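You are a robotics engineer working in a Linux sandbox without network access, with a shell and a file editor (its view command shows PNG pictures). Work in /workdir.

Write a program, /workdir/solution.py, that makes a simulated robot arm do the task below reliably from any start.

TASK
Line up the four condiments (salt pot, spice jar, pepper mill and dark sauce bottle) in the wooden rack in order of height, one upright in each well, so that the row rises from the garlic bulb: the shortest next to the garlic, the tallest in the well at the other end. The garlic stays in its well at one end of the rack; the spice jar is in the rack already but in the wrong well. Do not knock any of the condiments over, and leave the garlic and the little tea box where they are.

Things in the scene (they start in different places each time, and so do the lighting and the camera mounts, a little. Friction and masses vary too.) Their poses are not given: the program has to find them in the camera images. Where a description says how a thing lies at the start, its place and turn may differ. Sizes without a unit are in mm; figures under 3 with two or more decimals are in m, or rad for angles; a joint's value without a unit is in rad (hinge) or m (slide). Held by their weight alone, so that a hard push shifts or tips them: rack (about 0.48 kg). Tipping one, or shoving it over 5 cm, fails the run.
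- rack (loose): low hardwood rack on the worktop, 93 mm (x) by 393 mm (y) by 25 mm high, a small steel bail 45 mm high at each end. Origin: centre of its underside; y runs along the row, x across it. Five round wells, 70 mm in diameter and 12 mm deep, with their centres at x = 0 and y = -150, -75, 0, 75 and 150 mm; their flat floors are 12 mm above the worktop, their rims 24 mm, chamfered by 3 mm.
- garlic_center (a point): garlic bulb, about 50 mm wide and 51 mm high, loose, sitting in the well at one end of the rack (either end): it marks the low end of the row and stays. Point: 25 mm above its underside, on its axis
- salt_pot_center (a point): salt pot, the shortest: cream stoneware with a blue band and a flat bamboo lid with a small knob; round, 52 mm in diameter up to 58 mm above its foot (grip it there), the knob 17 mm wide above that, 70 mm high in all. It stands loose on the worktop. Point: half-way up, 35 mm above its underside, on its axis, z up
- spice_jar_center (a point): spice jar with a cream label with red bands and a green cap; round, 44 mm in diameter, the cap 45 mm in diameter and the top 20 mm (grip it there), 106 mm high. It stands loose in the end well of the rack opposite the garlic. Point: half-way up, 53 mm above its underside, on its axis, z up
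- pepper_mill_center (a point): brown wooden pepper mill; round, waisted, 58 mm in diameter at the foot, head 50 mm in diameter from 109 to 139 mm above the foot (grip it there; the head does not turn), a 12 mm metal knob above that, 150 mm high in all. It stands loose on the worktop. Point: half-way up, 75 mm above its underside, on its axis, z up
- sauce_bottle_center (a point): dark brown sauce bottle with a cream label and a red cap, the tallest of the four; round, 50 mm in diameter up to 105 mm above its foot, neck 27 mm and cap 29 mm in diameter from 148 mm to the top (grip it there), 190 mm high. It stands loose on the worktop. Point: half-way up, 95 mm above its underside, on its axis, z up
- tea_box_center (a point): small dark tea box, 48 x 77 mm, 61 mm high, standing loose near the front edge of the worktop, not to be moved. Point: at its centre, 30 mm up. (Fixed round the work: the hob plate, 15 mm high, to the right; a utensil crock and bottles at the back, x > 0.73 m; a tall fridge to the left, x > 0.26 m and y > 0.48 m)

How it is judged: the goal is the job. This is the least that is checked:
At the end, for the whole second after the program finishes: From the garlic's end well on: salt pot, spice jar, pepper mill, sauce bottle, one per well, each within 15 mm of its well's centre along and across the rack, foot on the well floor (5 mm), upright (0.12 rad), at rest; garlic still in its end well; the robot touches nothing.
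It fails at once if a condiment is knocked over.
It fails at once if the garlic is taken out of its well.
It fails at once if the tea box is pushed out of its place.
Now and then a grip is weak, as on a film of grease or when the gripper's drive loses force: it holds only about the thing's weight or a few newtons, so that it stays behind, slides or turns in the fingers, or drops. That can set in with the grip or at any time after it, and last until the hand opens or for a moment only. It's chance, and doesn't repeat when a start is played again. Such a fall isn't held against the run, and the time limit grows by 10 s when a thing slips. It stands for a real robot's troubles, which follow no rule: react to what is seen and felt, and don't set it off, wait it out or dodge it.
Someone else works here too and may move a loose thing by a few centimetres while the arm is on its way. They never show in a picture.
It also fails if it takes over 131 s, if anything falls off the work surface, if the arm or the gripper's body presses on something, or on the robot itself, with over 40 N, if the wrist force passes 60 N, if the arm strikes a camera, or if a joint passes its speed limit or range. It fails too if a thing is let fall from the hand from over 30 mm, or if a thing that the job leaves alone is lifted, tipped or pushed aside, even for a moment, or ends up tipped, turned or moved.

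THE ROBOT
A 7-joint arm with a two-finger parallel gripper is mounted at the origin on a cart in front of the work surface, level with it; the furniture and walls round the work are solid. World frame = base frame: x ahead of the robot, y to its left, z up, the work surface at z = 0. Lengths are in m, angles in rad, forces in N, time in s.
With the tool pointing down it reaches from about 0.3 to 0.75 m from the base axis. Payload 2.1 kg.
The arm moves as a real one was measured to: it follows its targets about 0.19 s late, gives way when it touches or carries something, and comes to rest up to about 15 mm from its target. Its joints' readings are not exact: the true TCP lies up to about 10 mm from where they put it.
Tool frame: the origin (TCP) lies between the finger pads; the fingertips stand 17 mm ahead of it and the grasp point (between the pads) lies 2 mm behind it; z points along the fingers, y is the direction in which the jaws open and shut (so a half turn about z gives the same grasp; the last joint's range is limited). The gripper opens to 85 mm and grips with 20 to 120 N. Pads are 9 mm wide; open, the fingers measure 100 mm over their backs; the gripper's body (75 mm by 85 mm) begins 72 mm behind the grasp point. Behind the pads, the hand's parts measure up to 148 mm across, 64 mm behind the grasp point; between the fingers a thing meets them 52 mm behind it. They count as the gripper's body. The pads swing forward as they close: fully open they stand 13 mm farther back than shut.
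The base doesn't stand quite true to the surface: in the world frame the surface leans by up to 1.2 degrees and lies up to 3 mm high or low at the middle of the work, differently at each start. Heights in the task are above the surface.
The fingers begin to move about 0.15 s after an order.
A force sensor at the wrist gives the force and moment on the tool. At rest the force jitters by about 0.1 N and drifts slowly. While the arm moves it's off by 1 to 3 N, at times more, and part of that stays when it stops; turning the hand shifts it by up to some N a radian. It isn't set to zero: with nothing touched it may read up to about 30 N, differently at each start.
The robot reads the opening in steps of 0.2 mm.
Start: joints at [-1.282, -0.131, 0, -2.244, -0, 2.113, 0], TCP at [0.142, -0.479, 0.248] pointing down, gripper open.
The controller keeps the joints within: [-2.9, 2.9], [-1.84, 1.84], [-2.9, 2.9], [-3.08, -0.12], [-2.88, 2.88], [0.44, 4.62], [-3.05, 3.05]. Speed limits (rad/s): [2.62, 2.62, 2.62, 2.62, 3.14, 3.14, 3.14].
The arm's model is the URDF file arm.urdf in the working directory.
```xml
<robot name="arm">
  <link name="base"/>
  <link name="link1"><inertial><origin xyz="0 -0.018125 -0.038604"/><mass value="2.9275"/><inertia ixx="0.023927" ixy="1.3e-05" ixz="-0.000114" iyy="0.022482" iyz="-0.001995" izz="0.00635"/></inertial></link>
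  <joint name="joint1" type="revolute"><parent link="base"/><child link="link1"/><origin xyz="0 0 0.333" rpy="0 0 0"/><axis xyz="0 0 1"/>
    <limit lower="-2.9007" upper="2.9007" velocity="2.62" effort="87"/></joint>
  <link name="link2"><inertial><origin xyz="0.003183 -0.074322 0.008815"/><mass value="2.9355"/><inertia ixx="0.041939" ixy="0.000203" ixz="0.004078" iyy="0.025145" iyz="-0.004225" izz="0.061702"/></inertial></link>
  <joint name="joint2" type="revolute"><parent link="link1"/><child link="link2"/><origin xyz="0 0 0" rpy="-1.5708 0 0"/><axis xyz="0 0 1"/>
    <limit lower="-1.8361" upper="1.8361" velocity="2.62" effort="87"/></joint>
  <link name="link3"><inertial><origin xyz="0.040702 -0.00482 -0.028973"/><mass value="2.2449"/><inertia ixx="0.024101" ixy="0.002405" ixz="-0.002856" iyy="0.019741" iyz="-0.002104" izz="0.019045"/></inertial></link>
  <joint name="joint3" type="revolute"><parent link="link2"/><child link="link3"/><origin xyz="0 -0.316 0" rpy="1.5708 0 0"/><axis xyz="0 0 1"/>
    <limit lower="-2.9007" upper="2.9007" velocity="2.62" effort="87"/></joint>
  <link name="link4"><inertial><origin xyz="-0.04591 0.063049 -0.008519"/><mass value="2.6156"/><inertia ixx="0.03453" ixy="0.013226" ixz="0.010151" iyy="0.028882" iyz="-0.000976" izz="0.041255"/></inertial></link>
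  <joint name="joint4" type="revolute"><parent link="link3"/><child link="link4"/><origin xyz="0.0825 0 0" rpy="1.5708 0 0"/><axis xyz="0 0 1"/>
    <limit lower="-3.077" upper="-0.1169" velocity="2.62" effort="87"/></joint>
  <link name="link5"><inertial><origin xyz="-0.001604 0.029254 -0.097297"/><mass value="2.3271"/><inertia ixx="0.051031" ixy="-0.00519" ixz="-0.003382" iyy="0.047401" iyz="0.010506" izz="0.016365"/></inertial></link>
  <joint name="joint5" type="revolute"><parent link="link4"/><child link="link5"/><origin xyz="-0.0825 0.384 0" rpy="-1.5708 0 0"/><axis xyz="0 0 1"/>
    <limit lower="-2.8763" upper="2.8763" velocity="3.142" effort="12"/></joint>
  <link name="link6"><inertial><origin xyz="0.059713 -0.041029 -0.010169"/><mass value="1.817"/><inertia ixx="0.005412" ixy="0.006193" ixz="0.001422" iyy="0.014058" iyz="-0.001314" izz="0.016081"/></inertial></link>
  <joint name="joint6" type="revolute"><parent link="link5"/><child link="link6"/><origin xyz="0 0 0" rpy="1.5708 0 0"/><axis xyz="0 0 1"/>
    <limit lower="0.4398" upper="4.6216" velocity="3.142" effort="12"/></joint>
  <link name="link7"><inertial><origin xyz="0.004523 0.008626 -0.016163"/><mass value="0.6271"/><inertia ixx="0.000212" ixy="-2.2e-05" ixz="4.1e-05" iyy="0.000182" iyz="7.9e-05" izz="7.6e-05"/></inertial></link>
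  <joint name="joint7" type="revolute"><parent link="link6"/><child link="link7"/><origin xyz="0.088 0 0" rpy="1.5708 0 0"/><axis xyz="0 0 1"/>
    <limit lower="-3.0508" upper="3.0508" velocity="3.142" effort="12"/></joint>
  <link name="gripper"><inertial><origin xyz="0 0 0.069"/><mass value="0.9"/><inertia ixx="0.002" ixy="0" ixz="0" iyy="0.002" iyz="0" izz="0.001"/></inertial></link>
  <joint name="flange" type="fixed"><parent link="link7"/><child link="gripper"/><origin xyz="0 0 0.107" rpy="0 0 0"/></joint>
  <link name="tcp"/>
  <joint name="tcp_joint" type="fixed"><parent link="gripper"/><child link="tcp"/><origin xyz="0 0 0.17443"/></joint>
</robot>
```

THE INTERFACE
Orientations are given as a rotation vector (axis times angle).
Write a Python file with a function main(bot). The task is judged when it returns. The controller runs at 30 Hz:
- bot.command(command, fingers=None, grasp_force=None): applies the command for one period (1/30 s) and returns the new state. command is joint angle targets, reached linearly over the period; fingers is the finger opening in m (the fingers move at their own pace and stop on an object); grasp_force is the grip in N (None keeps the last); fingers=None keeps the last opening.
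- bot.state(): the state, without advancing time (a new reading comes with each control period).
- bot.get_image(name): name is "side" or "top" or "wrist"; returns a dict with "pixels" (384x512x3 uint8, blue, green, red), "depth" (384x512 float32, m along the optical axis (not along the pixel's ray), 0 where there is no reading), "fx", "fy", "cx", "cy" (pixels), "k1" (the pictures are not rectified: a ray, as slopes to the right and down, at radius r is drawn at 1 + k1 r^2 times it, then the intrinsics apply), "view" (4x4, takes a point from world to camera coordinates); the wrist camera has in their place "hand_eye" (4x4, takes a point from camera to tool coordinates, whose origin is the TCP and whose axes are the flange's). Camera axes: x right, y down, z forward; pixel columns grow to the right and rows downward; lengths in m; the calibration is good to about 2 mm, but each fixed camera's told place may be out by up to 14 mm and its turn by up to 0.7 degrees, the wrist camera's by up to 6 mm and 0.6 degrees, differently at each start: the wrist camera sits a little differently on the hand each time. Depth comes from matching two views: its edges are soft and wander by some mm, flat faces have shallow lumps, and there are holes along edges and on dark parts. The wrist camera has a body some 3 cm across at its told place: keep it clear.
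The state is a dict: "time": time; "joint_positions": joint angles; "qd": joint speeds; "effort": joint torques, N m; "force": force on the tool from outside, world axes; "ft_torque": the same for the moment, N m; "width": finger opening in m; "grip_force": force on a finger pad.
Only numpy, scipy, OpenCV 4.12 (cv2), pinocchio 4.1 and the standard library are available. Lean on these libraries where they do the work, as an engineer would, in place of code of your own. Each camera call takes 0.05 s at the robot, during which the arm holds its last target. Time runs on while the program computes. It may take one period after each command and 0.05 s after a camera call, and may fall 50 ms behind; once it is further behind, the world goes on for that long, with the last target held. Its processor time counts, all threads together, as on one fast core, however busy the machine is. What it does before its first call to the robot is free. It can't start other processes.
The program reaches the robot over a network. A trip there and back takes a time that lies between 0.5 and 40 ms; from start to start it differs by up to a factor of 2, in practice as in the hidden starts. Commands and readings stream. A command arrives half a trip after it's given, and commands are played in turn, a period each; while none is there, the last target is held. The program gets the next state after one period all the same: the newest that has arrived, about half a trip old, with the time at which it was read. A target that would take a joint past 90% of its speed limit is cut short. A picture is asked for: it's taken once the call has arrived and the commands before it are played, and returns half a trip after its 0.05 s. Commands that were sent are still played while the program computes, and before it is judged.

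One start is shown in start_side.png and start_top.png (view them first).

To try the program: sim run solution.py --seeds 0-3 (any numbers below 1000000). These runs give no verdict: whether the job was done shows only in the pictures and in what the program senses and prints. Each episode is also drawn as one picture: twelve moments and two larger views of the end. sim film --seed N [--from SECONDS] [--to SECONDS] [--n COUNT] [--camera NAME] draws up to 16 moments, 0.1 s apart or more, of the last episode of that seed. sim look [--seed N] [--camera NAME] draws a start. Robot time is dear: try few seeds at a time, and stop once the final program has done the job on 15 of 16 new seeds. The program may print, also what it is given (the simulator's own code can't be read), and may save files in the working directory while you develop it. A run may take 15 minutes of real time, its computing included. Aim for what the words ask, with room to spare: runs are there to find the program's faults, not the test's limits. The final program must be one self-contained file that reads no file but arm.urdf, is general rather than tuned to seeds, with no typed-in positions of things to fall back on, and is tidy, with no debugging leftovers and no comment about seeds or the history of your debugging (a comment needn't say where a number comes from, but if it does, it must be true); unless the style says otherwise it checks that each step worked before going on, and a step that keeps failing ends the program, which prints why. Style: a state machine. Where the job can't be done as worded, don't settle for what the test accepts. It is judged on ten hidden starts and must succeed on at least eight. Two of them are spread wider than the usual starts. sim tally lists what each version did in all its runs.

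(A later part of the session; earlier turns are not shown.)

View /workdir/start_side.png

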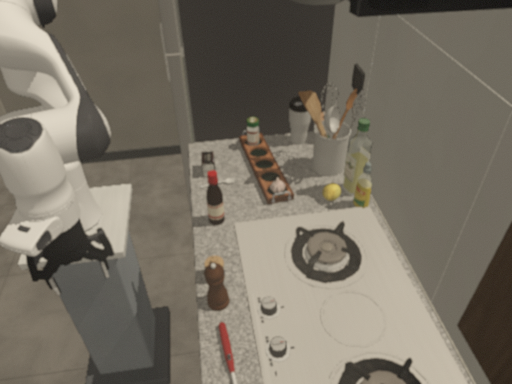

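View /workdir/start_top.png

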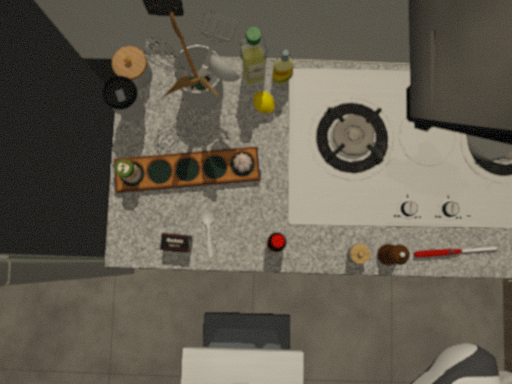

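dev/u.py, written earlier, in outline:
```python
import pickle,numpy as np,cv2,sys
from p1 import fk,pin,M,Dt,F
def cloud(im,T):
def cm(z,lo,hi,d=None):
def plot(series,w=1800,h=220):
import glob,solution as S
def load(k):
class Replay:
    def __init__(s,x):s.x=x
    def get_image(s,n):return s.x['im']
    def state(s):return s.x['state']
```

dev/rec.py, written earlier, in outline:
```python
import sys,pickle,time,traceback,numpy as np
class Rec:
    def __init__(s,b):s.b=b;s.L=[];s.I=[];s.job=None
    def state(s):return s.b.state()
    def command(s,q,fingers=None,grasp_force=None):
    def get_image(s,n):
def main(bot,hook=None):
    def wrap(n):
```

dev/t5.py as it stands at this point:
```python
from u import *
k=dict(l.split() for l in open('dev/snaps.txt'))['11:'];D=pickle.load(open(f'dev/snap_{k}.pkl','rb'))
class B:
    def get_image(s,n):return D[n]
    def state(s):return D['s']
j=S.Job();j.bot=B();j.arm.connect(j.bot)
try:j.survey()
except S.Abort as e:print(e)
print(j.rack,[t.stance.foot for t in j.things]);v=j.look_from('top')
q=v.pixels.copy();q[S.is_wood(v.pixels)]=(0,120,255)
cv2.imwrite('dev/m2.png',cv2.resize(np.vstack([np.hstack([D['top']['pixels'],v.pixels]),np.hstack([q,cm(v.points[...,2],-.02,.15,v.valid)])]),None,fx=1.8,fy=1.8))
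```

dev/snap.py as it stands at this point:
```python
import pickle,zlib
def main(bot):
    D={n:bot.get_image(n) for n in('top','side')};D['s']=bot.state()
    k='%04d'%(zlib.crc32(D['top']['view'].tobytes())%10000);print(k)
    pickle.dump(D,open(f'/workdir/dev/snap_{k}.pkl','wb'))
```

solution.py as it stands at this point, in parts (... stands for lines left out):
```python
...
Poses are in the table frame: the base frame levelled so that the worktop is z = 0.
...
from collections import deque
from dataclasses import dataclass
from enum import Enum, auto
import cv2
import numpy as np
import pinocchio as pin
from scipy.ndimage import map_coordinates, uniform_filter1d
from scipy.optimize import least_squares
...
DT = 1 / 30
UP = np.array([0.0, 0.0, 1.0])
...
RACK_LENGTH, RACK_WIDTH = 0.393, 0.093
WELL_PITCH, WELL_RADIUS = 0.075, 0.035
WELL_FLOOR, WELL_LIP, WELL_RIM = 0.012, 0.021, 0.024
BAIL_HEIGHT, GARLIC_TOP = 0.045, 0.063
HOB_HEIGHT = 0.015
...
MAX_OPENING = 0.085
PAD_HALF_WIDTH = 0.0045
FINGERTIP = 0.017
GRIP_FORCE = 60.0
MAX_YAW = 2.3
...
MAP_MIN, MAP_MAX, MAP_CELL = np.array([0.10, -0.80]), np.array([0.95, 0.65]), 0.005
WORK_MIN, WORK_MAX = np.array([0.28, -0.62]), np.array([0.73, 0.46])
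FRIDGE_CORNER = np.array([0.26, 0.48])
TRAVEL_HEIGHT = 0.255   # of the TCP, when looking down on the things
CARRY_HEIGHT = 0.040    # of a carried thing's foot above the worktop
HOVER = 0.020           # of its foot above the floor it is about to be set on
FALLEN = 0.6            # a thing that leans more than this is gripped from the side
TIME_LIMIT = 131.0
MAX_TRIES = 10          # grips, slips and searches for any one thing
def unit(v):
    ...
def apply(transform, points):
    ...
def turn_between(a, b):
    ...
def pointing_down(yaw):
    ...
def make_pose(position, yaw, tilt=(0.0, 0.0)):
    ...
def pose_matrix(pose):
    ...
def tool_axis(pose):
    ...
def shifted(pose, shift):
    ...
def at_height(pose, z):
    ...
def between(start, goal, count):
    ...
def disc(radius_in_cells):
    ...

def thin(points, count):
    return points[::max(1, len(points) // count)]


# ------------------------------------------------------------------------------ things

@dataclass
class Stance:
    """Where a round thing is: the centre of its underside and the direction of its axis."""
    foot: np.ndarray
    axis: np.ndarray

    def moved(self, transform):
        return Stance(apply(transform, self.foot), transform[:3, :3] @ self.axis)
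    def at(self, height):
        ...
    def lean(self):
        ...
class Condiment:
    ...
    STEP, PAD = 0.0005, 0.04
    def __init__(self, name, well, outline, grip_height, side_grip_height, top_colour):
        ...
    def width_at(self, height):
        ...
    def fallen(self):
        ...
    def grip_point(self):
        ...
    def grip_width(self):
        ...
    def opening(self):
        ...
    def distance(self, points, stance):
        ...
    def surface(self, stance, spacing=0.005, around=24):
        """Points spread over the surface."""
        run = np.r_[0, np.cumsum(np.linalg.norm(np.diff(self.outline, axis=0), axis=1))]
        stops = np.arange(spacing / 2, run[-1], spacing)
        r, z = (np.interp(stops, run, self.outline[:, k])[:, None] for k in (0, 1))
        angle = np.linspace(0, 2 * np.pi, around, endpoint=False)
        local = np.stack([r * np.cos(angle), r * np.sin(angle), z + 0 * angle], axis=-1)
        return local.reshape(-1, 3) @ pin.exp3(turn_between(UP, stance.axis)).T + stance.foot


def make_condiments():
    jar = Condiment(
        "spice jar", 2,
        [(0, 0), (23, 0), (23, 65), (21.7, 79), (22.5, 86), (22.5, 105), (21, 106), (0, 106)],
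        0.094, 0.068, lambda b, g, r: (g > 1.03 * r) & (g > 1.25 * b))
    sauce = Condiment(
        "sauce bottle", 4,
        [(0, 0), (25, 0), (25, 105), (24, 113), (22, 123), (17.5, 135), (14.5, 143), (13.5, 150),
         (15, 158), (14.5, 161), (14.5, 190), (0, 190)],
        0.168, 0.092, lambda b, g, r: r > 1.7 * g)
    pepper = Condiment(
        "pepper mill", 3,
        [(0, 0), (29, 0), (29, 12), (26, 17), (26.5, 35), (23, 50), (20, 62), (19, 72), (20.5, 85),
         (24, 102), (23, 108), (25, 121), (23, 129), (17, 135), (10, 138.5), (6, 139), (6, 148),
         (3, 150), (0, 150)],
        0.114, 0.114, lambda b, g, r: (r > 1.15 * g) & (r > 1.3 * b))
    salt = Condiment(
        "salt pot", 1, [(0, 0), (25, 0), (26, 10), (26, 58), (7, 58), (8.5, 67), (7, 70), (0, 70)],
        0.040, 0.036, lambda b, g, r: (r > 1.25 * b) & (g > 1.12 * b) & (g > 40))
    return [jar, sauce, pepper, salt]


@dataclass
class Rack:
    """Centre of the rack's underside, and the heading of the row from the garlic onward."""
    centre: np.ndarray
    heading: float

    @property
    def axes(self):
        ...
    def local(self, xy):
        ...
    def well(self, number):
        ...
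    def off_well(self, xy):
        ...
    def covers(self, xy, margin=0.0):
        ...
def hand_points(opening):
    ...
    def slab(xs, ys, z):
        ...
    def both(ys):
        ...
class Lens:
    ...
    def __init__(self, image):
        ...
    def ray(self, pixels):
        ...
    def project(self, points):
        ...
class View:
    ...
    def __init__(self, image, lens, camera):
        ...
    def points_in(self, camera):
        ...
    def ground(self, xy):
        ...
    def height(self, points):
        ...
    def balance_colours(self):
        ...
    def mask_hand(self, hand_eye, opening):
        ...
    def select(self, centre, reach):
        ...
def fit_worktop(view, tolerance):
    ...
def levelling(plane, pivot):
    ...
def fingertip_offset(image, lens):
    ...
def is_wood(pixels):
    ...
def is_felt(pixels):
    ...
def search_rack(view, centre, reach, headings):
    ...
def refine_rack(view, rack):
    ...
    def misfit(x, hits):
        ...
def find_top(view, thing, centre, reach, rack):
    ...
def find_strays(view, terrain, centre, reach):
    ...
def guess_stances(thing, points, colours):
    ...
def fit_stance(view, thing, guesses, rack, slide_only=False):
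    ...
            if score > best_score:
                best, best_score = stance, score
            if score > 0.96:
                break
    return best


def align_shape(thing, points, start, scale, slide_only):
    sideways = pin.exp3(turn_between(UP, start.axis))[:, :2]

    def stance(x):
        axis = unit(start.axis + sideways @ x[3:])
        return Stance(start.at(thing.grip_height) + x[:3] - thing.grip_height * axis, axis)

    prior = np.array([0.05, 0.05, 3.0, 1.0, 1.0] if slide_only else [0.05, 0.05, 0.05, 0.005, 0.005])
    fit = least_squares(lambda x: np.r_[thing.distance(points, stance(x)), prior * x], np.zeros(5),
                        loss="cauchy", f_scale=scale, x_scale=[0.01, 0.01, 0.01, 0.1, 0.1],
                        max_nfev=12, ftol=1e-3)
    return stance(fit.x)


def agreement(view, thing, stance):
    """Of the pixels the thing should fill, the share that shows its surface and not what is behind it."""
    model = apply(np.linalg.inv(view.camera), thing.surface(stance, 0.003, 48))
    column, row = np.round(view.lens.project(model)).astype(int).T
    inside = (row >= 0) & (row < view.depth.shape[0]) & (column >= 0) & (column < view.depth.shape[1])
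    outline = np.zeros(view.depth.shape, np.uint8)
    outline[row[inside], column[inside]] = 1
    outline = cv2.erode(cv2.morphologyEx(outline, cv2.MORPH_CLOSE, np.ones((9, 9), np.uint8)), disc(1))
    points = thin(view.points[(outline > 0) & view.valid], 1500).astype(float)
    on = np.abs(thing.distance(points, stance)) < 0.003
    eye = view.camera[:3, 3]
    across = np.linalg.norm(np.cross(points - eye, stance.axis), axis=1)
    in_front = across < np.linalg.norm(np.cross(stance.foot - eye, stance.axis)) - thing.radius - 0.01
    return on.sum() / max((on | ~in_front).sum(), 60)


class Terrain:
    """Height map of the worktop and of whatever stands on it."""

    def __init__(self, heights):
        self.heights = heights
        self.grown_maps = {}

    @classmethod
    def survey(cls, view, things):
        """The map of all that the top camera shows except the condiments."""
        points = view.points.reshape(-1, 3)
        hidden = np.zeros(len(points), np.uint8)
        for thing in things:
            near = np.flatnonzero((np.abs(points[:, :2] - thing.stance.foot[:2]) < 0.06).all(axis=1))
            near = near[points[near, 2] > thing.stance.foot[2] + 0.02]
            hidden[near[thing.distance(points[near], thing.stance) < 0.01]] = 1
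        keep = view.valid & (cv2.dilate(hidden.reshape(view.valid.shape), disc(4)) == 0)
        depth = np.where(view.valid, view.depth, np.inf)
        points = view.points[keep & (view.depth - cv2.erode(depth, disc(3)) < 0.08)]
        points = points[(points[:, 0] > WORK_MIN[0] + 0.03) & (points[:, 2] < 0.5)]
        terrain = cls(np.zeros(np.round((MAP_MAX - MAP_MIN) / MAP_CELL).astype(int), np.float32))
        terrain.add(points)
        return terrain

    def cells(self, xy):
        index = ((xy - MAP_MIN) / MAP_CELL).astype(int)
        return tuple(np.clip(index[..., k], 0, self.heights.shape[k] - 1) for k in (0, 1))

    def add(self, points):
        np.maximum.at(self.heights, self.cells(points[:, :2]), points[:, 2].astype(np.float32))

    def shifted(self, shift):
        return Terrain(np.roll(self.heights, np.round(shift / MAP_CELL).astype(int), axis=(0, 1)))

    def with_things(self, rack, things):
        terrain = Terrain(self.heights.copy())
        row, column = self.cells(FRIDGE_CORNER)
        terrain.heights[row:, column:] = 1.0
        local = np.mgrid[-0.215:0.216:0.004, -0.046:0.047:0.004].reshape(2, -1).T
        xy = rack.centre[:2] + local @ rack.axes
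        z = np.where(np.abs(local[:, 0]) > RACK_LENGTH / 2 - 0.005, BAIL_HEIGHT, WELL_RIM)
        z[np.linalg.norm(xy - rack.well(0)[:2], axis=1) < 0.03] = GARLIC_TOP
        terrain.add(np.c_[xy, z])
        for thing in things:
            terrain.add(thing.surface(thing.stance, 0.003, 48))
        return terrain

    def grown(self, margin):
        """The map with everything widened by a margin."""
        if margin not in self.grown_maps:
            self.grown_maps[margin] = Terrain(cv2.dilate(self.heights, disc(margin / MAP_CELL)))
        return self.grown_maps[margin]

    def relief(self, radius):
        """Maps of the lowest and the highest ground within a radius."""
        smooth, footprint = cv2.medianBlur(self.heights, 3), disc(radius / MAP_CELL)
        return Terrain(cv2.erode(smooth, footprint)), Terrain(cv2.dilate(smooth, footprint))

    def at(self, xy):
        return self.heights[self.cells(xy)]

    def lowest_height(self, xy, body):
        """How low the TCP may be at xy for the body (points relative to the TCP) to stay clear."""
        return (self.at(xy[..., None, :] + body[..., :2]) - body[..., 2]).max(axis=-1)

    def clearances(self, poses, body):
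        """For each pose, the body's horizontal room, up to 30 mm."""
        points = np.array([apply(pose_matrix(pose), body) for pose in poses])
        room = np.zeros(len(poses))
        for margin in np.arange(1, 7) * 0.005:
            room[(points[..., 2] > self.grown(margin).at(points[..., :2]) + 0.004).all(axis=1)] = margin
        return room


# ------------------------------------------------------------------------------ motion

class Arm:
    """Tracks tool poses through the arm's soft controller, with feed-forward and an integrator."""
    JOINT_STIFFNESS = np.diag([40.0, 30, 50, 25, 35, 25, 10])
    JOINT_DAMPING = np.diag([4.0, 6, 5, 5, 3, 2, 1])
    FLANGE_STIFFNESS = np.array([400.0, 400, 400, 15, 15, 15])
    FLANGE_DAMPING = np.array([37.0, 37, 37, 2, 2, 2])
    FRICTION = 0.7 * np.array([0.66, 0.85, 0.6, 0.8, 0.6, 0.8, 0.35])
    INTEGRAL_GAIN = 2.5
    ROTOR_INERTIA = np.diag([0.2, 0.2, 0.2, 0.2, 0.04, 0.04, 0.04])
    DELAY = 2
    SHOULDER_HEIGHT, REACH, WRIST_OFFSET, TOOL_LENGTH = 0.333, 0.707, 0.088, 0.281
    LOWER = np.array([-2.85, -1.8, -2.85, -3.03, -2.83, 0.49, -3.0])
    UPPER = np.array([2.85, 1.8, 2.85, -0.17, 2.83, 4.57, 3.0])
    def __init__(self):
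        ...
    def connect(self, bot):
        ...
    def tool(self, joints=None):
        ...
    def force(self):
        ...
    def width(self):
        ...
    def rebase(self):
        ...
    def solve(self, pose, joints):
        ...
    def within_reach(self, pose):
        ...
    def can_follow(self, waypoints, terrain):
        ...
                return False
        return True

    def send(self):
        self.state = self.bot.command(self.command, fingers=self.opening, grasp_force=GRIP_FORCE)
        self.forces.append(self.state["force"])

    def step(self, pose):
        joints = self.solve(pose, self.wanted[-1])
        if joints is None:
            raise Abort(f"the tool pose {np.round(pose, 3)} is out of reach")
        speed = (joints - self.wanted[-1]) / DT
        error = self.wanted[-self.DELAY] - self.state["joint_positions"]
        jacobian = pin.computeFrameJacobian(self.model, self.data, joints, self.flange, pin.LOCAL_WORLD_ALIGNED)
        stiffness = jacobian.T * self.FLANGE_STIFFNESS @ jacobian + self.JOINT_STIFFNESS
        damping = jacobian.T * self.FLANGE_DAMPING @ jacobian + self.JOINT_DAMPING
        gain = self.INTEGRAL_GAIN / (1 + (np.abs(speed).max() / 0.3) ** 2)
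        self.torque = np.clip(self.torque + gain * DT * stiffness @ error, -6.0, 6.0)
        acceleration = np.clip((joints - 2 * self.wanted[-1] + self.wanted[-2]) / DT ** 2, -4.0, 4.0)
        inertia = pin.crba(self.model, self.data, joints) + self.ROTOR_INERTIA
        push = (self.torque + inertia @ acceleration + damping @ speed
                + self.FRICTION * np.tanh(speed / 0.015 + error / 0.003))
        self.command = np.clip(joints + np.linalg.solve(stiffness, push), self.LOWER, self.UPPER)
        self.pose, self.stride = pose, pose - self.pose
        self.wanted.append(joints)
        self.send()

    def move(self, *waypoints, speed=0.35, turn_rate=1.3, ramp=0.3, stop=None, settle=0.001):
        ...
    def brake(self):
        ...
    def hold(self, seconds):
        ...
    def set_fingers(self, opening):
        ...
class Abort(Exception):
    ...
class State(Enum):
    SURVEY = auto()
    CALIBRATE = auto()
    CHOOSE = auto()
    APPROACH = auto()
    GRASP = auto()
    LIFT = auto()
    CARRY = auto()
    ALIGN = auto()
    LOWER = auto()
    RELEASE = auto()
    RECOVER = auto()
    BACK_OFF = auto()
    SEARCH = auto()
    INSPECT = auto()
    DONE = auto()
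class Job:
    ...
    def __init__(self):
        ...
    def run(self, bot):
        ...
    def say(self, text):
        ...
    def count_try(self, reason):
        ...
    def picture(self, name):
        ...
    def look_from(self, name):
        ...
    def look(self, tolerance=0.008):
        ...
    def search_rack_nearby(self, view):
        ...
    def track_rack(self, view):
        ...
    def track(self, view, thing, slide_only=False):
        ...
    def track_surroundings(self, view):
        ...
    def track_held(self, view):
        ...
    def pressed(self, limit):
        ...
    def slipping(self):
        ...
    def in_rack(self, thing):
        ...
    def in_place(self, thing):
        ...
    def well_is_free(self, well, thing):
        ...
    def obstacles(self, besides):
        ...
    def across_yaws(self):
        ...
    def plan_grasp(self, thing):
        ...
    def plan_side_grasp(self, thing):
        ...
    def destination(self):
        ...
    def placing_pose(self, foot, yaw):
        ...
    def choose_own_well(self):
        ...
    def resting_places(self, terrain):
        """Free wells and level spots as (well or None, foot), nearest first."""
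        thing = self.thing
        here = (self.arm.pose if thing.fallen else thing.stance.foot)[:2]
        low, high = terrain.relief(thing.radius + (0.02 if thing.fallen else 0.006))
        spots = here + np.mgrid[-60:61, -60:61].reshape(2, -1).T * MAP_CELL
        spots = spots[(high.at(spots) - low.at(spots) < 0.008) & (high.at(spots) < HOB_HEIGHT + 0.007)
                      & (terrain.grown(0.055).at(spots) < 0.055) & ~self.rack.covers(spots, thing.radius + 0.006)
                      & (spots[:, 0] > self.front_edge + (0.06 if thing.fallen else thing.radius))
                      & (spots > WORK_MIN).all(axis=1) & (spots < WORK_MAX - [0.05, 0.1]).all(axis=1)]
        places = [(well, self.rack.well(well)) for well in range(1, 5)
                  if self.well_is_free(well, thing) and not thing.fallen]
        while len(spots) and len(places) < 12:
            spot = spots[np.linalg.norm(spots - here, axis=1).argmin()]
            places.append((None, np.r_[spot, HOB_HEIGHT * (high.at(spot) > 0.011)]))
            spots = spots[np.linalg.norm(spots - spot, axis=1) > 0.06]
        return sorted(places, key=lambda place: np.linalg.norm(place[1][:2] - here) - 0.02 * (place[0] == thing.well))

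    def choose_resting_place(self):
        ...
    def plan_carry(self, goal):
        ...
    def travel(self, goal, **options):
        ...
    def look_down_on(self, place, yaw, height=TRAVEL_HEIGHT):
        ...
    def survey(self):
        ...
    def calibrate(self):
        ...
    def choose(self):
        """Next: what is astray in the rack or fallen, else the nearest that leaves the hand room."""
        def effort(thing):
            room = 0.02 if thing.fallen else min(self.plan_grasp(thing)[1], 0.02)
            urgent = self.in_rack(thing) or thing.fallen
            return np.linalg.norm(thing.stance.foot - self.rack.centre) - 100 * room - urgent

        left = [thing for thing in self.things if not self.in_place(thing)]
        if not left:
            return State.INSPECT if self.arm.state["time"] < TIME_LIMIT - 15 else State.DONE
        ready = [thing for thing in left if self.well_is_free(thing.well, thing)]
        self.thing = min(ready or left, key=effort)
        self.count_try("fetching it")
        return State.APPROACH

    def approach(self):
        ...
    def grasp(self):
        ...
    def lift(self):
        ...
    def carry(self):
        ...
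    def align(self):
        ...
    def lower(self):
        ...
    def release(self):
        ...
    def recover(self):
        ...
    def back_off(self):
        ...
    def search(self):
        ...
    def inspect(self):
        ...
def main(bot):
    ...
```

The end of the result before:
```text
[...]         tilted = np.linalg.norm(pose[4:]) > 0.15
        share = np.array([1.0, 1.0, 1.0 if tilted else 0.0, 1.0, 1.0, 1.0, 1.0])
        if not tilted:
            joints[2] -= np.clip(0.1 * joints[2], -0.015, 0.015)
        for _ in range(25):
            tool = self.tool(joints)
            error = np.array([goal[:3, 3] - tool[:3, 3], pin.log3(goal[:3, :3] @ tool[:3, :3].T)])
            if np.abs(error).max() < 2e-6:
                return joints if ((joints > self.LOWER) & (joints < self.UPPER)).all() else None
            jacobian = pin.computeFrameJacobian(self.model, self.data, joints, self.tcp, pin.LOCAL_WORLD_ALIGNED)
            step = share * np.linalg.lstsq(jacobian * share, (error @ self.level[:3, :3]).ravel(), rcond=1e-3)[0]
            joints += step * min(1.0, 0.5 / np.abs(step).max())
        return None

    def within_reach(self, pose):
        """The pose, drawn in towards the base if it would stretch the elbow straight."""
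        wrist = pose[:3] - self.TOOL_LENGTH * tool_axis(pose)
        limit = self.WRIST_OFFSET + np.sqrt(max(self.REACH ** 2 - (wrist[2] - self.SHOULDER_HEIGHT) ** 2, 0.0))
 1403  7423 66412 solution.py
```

```bash
cd /workdir; python - <<'E'
exec(open('dev/ed.py').read())
R("np.stack([r * np.cos(angle), r * np.sin(angle), z + 0 * angle], axis=-1)","np.stack(np.broadcast_arrays(r * np.cos(angle), r * np.sin(angle), z), axis=-1)")
B("def make_condiments","@dataclass\nclass Rack",'''def make_condiments():
    jar = Condiment(
        "spice jar", well=2, grip_height=0.094, side_grip_height=0.068,
        outline=[(0, 0), (23, 0), (23, 65), (21.7, 79), (22.5, 86), (22.5, 105), (21, 106), (0, 106)],
        top_colour=lambda b, g, r: (g > 1.03 * r) & (g > 1.25 * b))
    sauce = Condiment(
        "sauce bottle", well=4, grip_height=0.168, side_grip_height=0.092,
        outline=[(0, 0), (25, 0), (25, 105), (24, 113), (22, 123), (17.5, 135), (14.5, 143), (13.5, 150),
                 (15, 158), (14.5, 161), (14.5, 190), (0, 190)],
        top_colour=lambda b, g, r: r > 1.7 * g)
    pepper = Condiment(
        "pepper mill", well=3, grip_height=0.114, side_grip_height=0.114,
        outline=[(0, 0), (29, 0), (29, 12), (26, 17), (26.5, 35), (23, 50), (20, 62), (19, 72), (20.5, 85),
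                 (24, 102), (23, 108), (25, 121), (23, 129), (17, 135), (10, 138.5), (6, 139), (6, 148),
                 (3, 150), (0, 150)],
        top_colour=lambda b, g, r: (r > 1.15 * g) & (r > 1.3 * b))
    salt = Condiment(
        "salt pot", well=1, grip_height=0.040, side_grip_height=0.036,
        outline=[(0, 0), (25, 0), (26, 10), (26, 58), (7, 58), (8.5, 67), (7, 70), (0, 70)],
        top_colour=lambda b, g, r: (r > 1.25 * b) & (g > 1.12 * b) & (g > 40))
    return [jar, sauce, pepper, salt]


''')
R("def align_shape(thing, points, start, scale, slide_only):\n",'def align_shape(thing, points, start, scale, slide_only):\n    """Robust fit of the surface to points; with `slide_only` its height and lean barely change."""\n')
R("    INTEGRAL_GAIN = 2.5\n    ROTOR_INERTIA = np.diag([0.2, 0.2, 0.2, 0.2, 0.04, 0.04, 0.04])\n    DELAY = 2\n","    ROTOR_INERTIA = np.diag([0.2, 0.2, 0.2, 0.2, 0.04, 0.04, 0.04])\n    INTEGRAL_GAIN = 2.5\n    DELAY = 2           # periods from a command to the reading that shows it\n")
R("    def step(self, pose):\n",'    def step(self, pose):\n        """One period: aim beyond the pose by as much as the controller needs to push the arm there."""\n')
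W()
E
cat > dev/t8.py <<'E'
from u import *
for l in open('dev/snaps.txt'):
    sd,k=l.split();D=pickle.load(open(f'dev/snap_{k}.pkl','rb'))
    class B:
        def get_image(s,n):return D[n]
        def state(s):return D['s']
    j=S.Job();j.bot=B();j.arm.connect(j.bot);j.survey()
    print(sd,[round(float(j.terrain.grown(.04).at(t.stance.foot[:2]))*1e3) for t in j.things],end=' ')
E
python dev/t8.py
cat > dev/lost.py <<'E'
import sys,numpy as np
sys.path.insert(0,'/workdir/dev')
import rec
def main(bot):
    def hook(S,j,r):
        ch=j.choose;n=[0]
        def choose():
            n[0]+=1
            if n[0]==1:
                j.thing=j.things[1];j.thing.stance.foot[:2]=[.47,.3];return S.State.APPROACH
            raise S.Abort('test over')
        j.choose=choose
    rec.main(bot,hook)
E
sim run dev/lost.py --seeds 15 | cut -c1-170
```

```text
5: [28, 8, 9, 10] 6: [30, 7, 8, 6] 7: [29, 5, 7, 9] 8: [30, 9, 8, 7] 9: [33, 8, 8, 8] 10: [29, 9, 6, 6]    0.1 s  the garlic is not in its well, so the job cannot be done as worded: leaving it where it is and starting the row from the end opposite the spice jar
11: [31, 10, 9, 9] 12: [37, 10, 9, 8] 13: [30, 11, 7, 9] 14: [31, 11, 8, 12] 15: [30, 7, 9, 10] 16: [30, 11, 7, 9] 17: [32, 6, 8, 7] 18: [28, 7, 5, 6] 19: [35, 8, 8, 9] 20: [33, 11, 8, 7] 21: [31, 6, 7, 5] 22: [27, 8, 7, 10] 23: [31, 10, 9, 6] 24: [30, 8, 9, 7] 25: [31, 9, 8, 8] 26: [26, 5, 7, 9] 27: [27, 13, 12, 10] 28: [32, 8, 8, 8] seed 15: ran (11.44 s, 0.23 s of it while the program computed)
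  peaks (forces smoothed over 0.04 s; joint_speed as a share of its limit): {'wrist_N': 2.52, 'joint_speed': 0.45}
  printed:
       0.0 s    .survey->CALIBRATE 
       3.3 s    .calibrate->CHOOSE 
       4.7 s    .approach->SEARCH foot [470.  300.    5.7] lean 0.000 err [-142.6    6.3   -8. ] w 63.0 f 0 pose [ 0.47  0.3   0.26 -1.61  0.    0.  ]
       4.7 s  sauce bottle: searching for it
      10.1 s    .search->CHOOSE foot [ 408.3 -279.    -6.1] lean 0.010 err [-204.3 -572.7  -19.9] w 63.0 f 0 pose [ 0.41 -0.26  0.25 -1.    0.    0.  ]
    stopped test over
    log 044397
seed 15 drawn, picture: /workdir/pics/film_44_15.png
1 run
```

```bash
cd /workdir; python - <<'E'
exec(open('dev/ed.py').read())
R("HOB_HEIGHT * (high.at(spot) > 0.011)","HOB_HEIGHT * (low.at(spot) > HOB_HEIGHT * 0.6)")
W()
E
sim run solution.py --seeds 100-103 | grep -v "fetching it"
```

```text
seed 100: ran (72.94 s, 1.34 s of it while the program computed)
  peaks (forces smoothed over 0.04 s; joint_speed as a share of its limit): {'wrist_N': 7.55, 'joint_speed': 0.45}
  printed:
      14.4 s  spice jar: in its well, 3.3 mm off centre
      19.8 s  sauce bottle: the grip has given way
      23.1 s  sauce bottle: gripping it again
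      36.5 s  sauce bottle: in its well, 2.7 mm off centre
      52.0 s  pepper mill: in its well, 2.4 mm off centre
      68.8 s  salt pot: in its well, 2.1 mm off centre
      71.6 s  the row is complete
seed 101: ran (59.87 s, 1.14 s of it while the program computed)
  peaks (forces smoothed over 0.04 s; joint_speed as a share of its limit): {'wrist_N': 6.95, 'joint_speed': 0.48}
  printed:
      13.1 s  spice jar: in its well, 1.9 mm off centre
      27.6 s  pepper mill: in its well, 3.2 mm off centre
      40.2 s  sauce bottle: in its well, 2.0 mm off centre
      56.6 s  salt pot: in its well, 1.9 mm off centre
      58.5 s  the row is complete
seed 102: ran (60.23 s, 1.3 s of it while the program computed)
  peaks (forces smoothed over 0.04 s; joint_speed as a share of its limit): {'wrist_N': 6.35, 'joint_speed': 0.46}; upsets: ['salt_pot was moved 26 mm at 4.9 s']
  printed:
      13.8 s  spice jar: in its well, 2.7 mm off centre
      27.6 s  salt pot: in its well, 2.6 mm off centre
      41.5 s  pepper mill: in its well, 1.8 mm off centre
      56.9 s  sauce bottle: in its well, 2.0 mm off centre
      58.9 s  the row is complete
seed 103: ran (80.11 s, 1.42 s of it while the program computed)
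  peaks (forces smoothed over 0.04 s; joint_speed as a share of its limit): {'wrist_N': 7.19, 'joint_speed': 0.45}; upsets: ['salt_pot was moved 18 mm at 1.3 s']
  printed:
       0.0 s  the garlic is not in its well, so the job cannot be done as worded: leaving it where it is and starting the row from the end opposite the spice jar
       9.5 s  spice jar: the grip has given way
      13.5 s  spice jar: gripping it again
      23.5 s  spice jar: in its well, 2.3 mm off centre
      36.6 s  sauce bottle: in its well, 2.5 mm off centre
      51.5 s  pepper mill: in its well, 1.5 mm off centre
      62.0 s  salt pot: the grip has given way
      66.2 s  salt pot: gripping it again
      76.6 s  salt pot: in its well, 2.5 mm off centre
      78.8 s  the row is complete
seed 100 drawn, picture: /workdir/pics/film_48_100.png
seed 101 drawn, picture: /workdir/pics/film_48_101.png
seed 102 drawn, picture: /workdir/pics/film_48_102.png
seed 103 drawn, picture: /workdir/pics/film_48_103.png
4 run
```

View /workdir/pics/film_48_103.png

```bash
cd /workdir; sim look --seed 103 --camera top
```

View /workdir/pics/look_12.png

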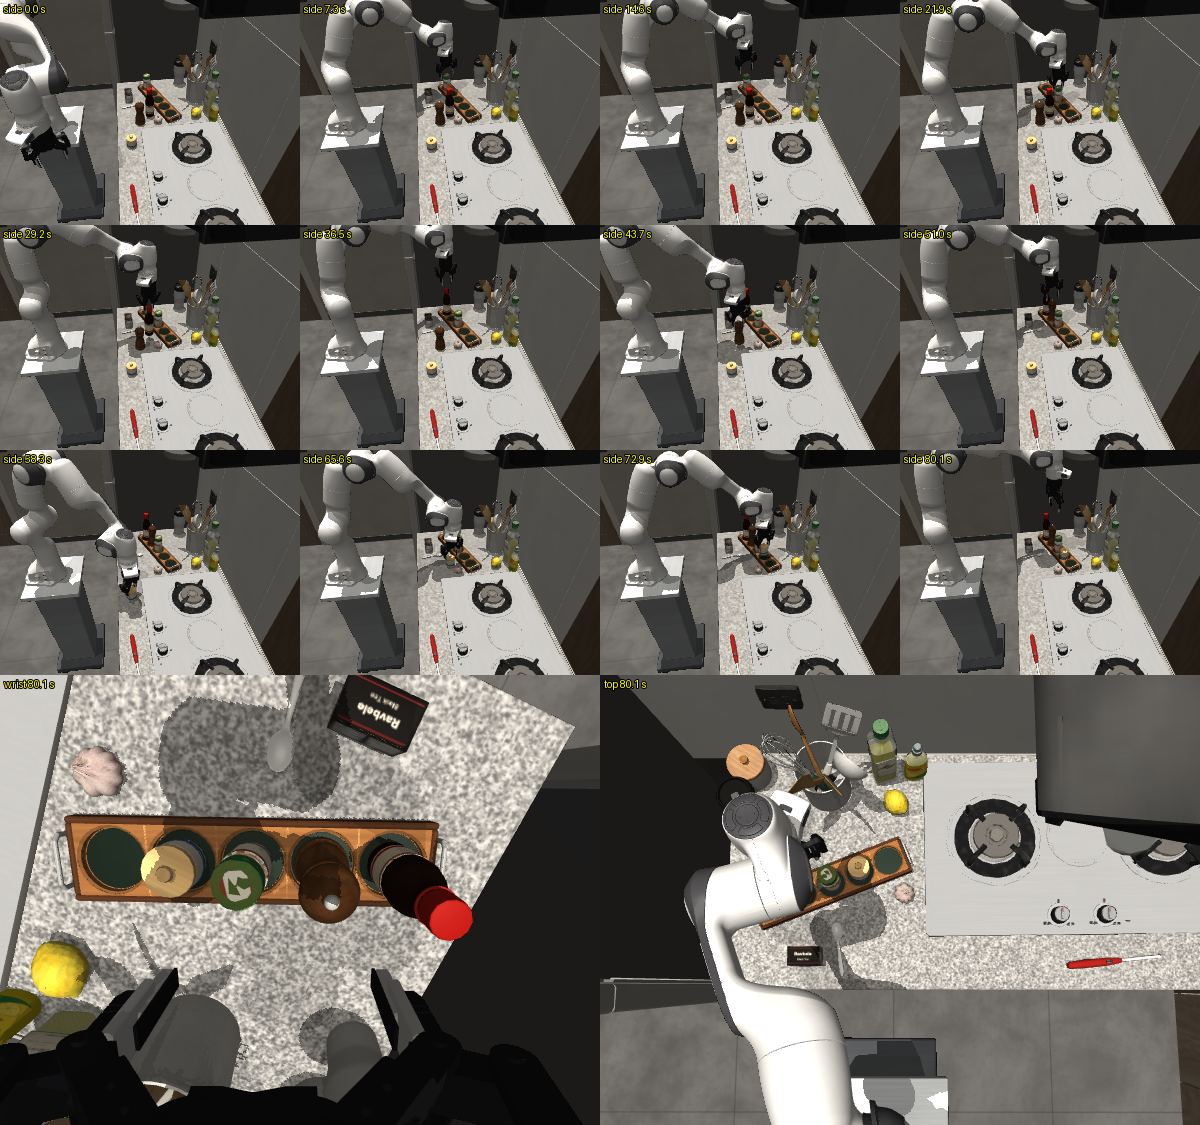

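```text
picture: /workdir/pics/look_12.png
```

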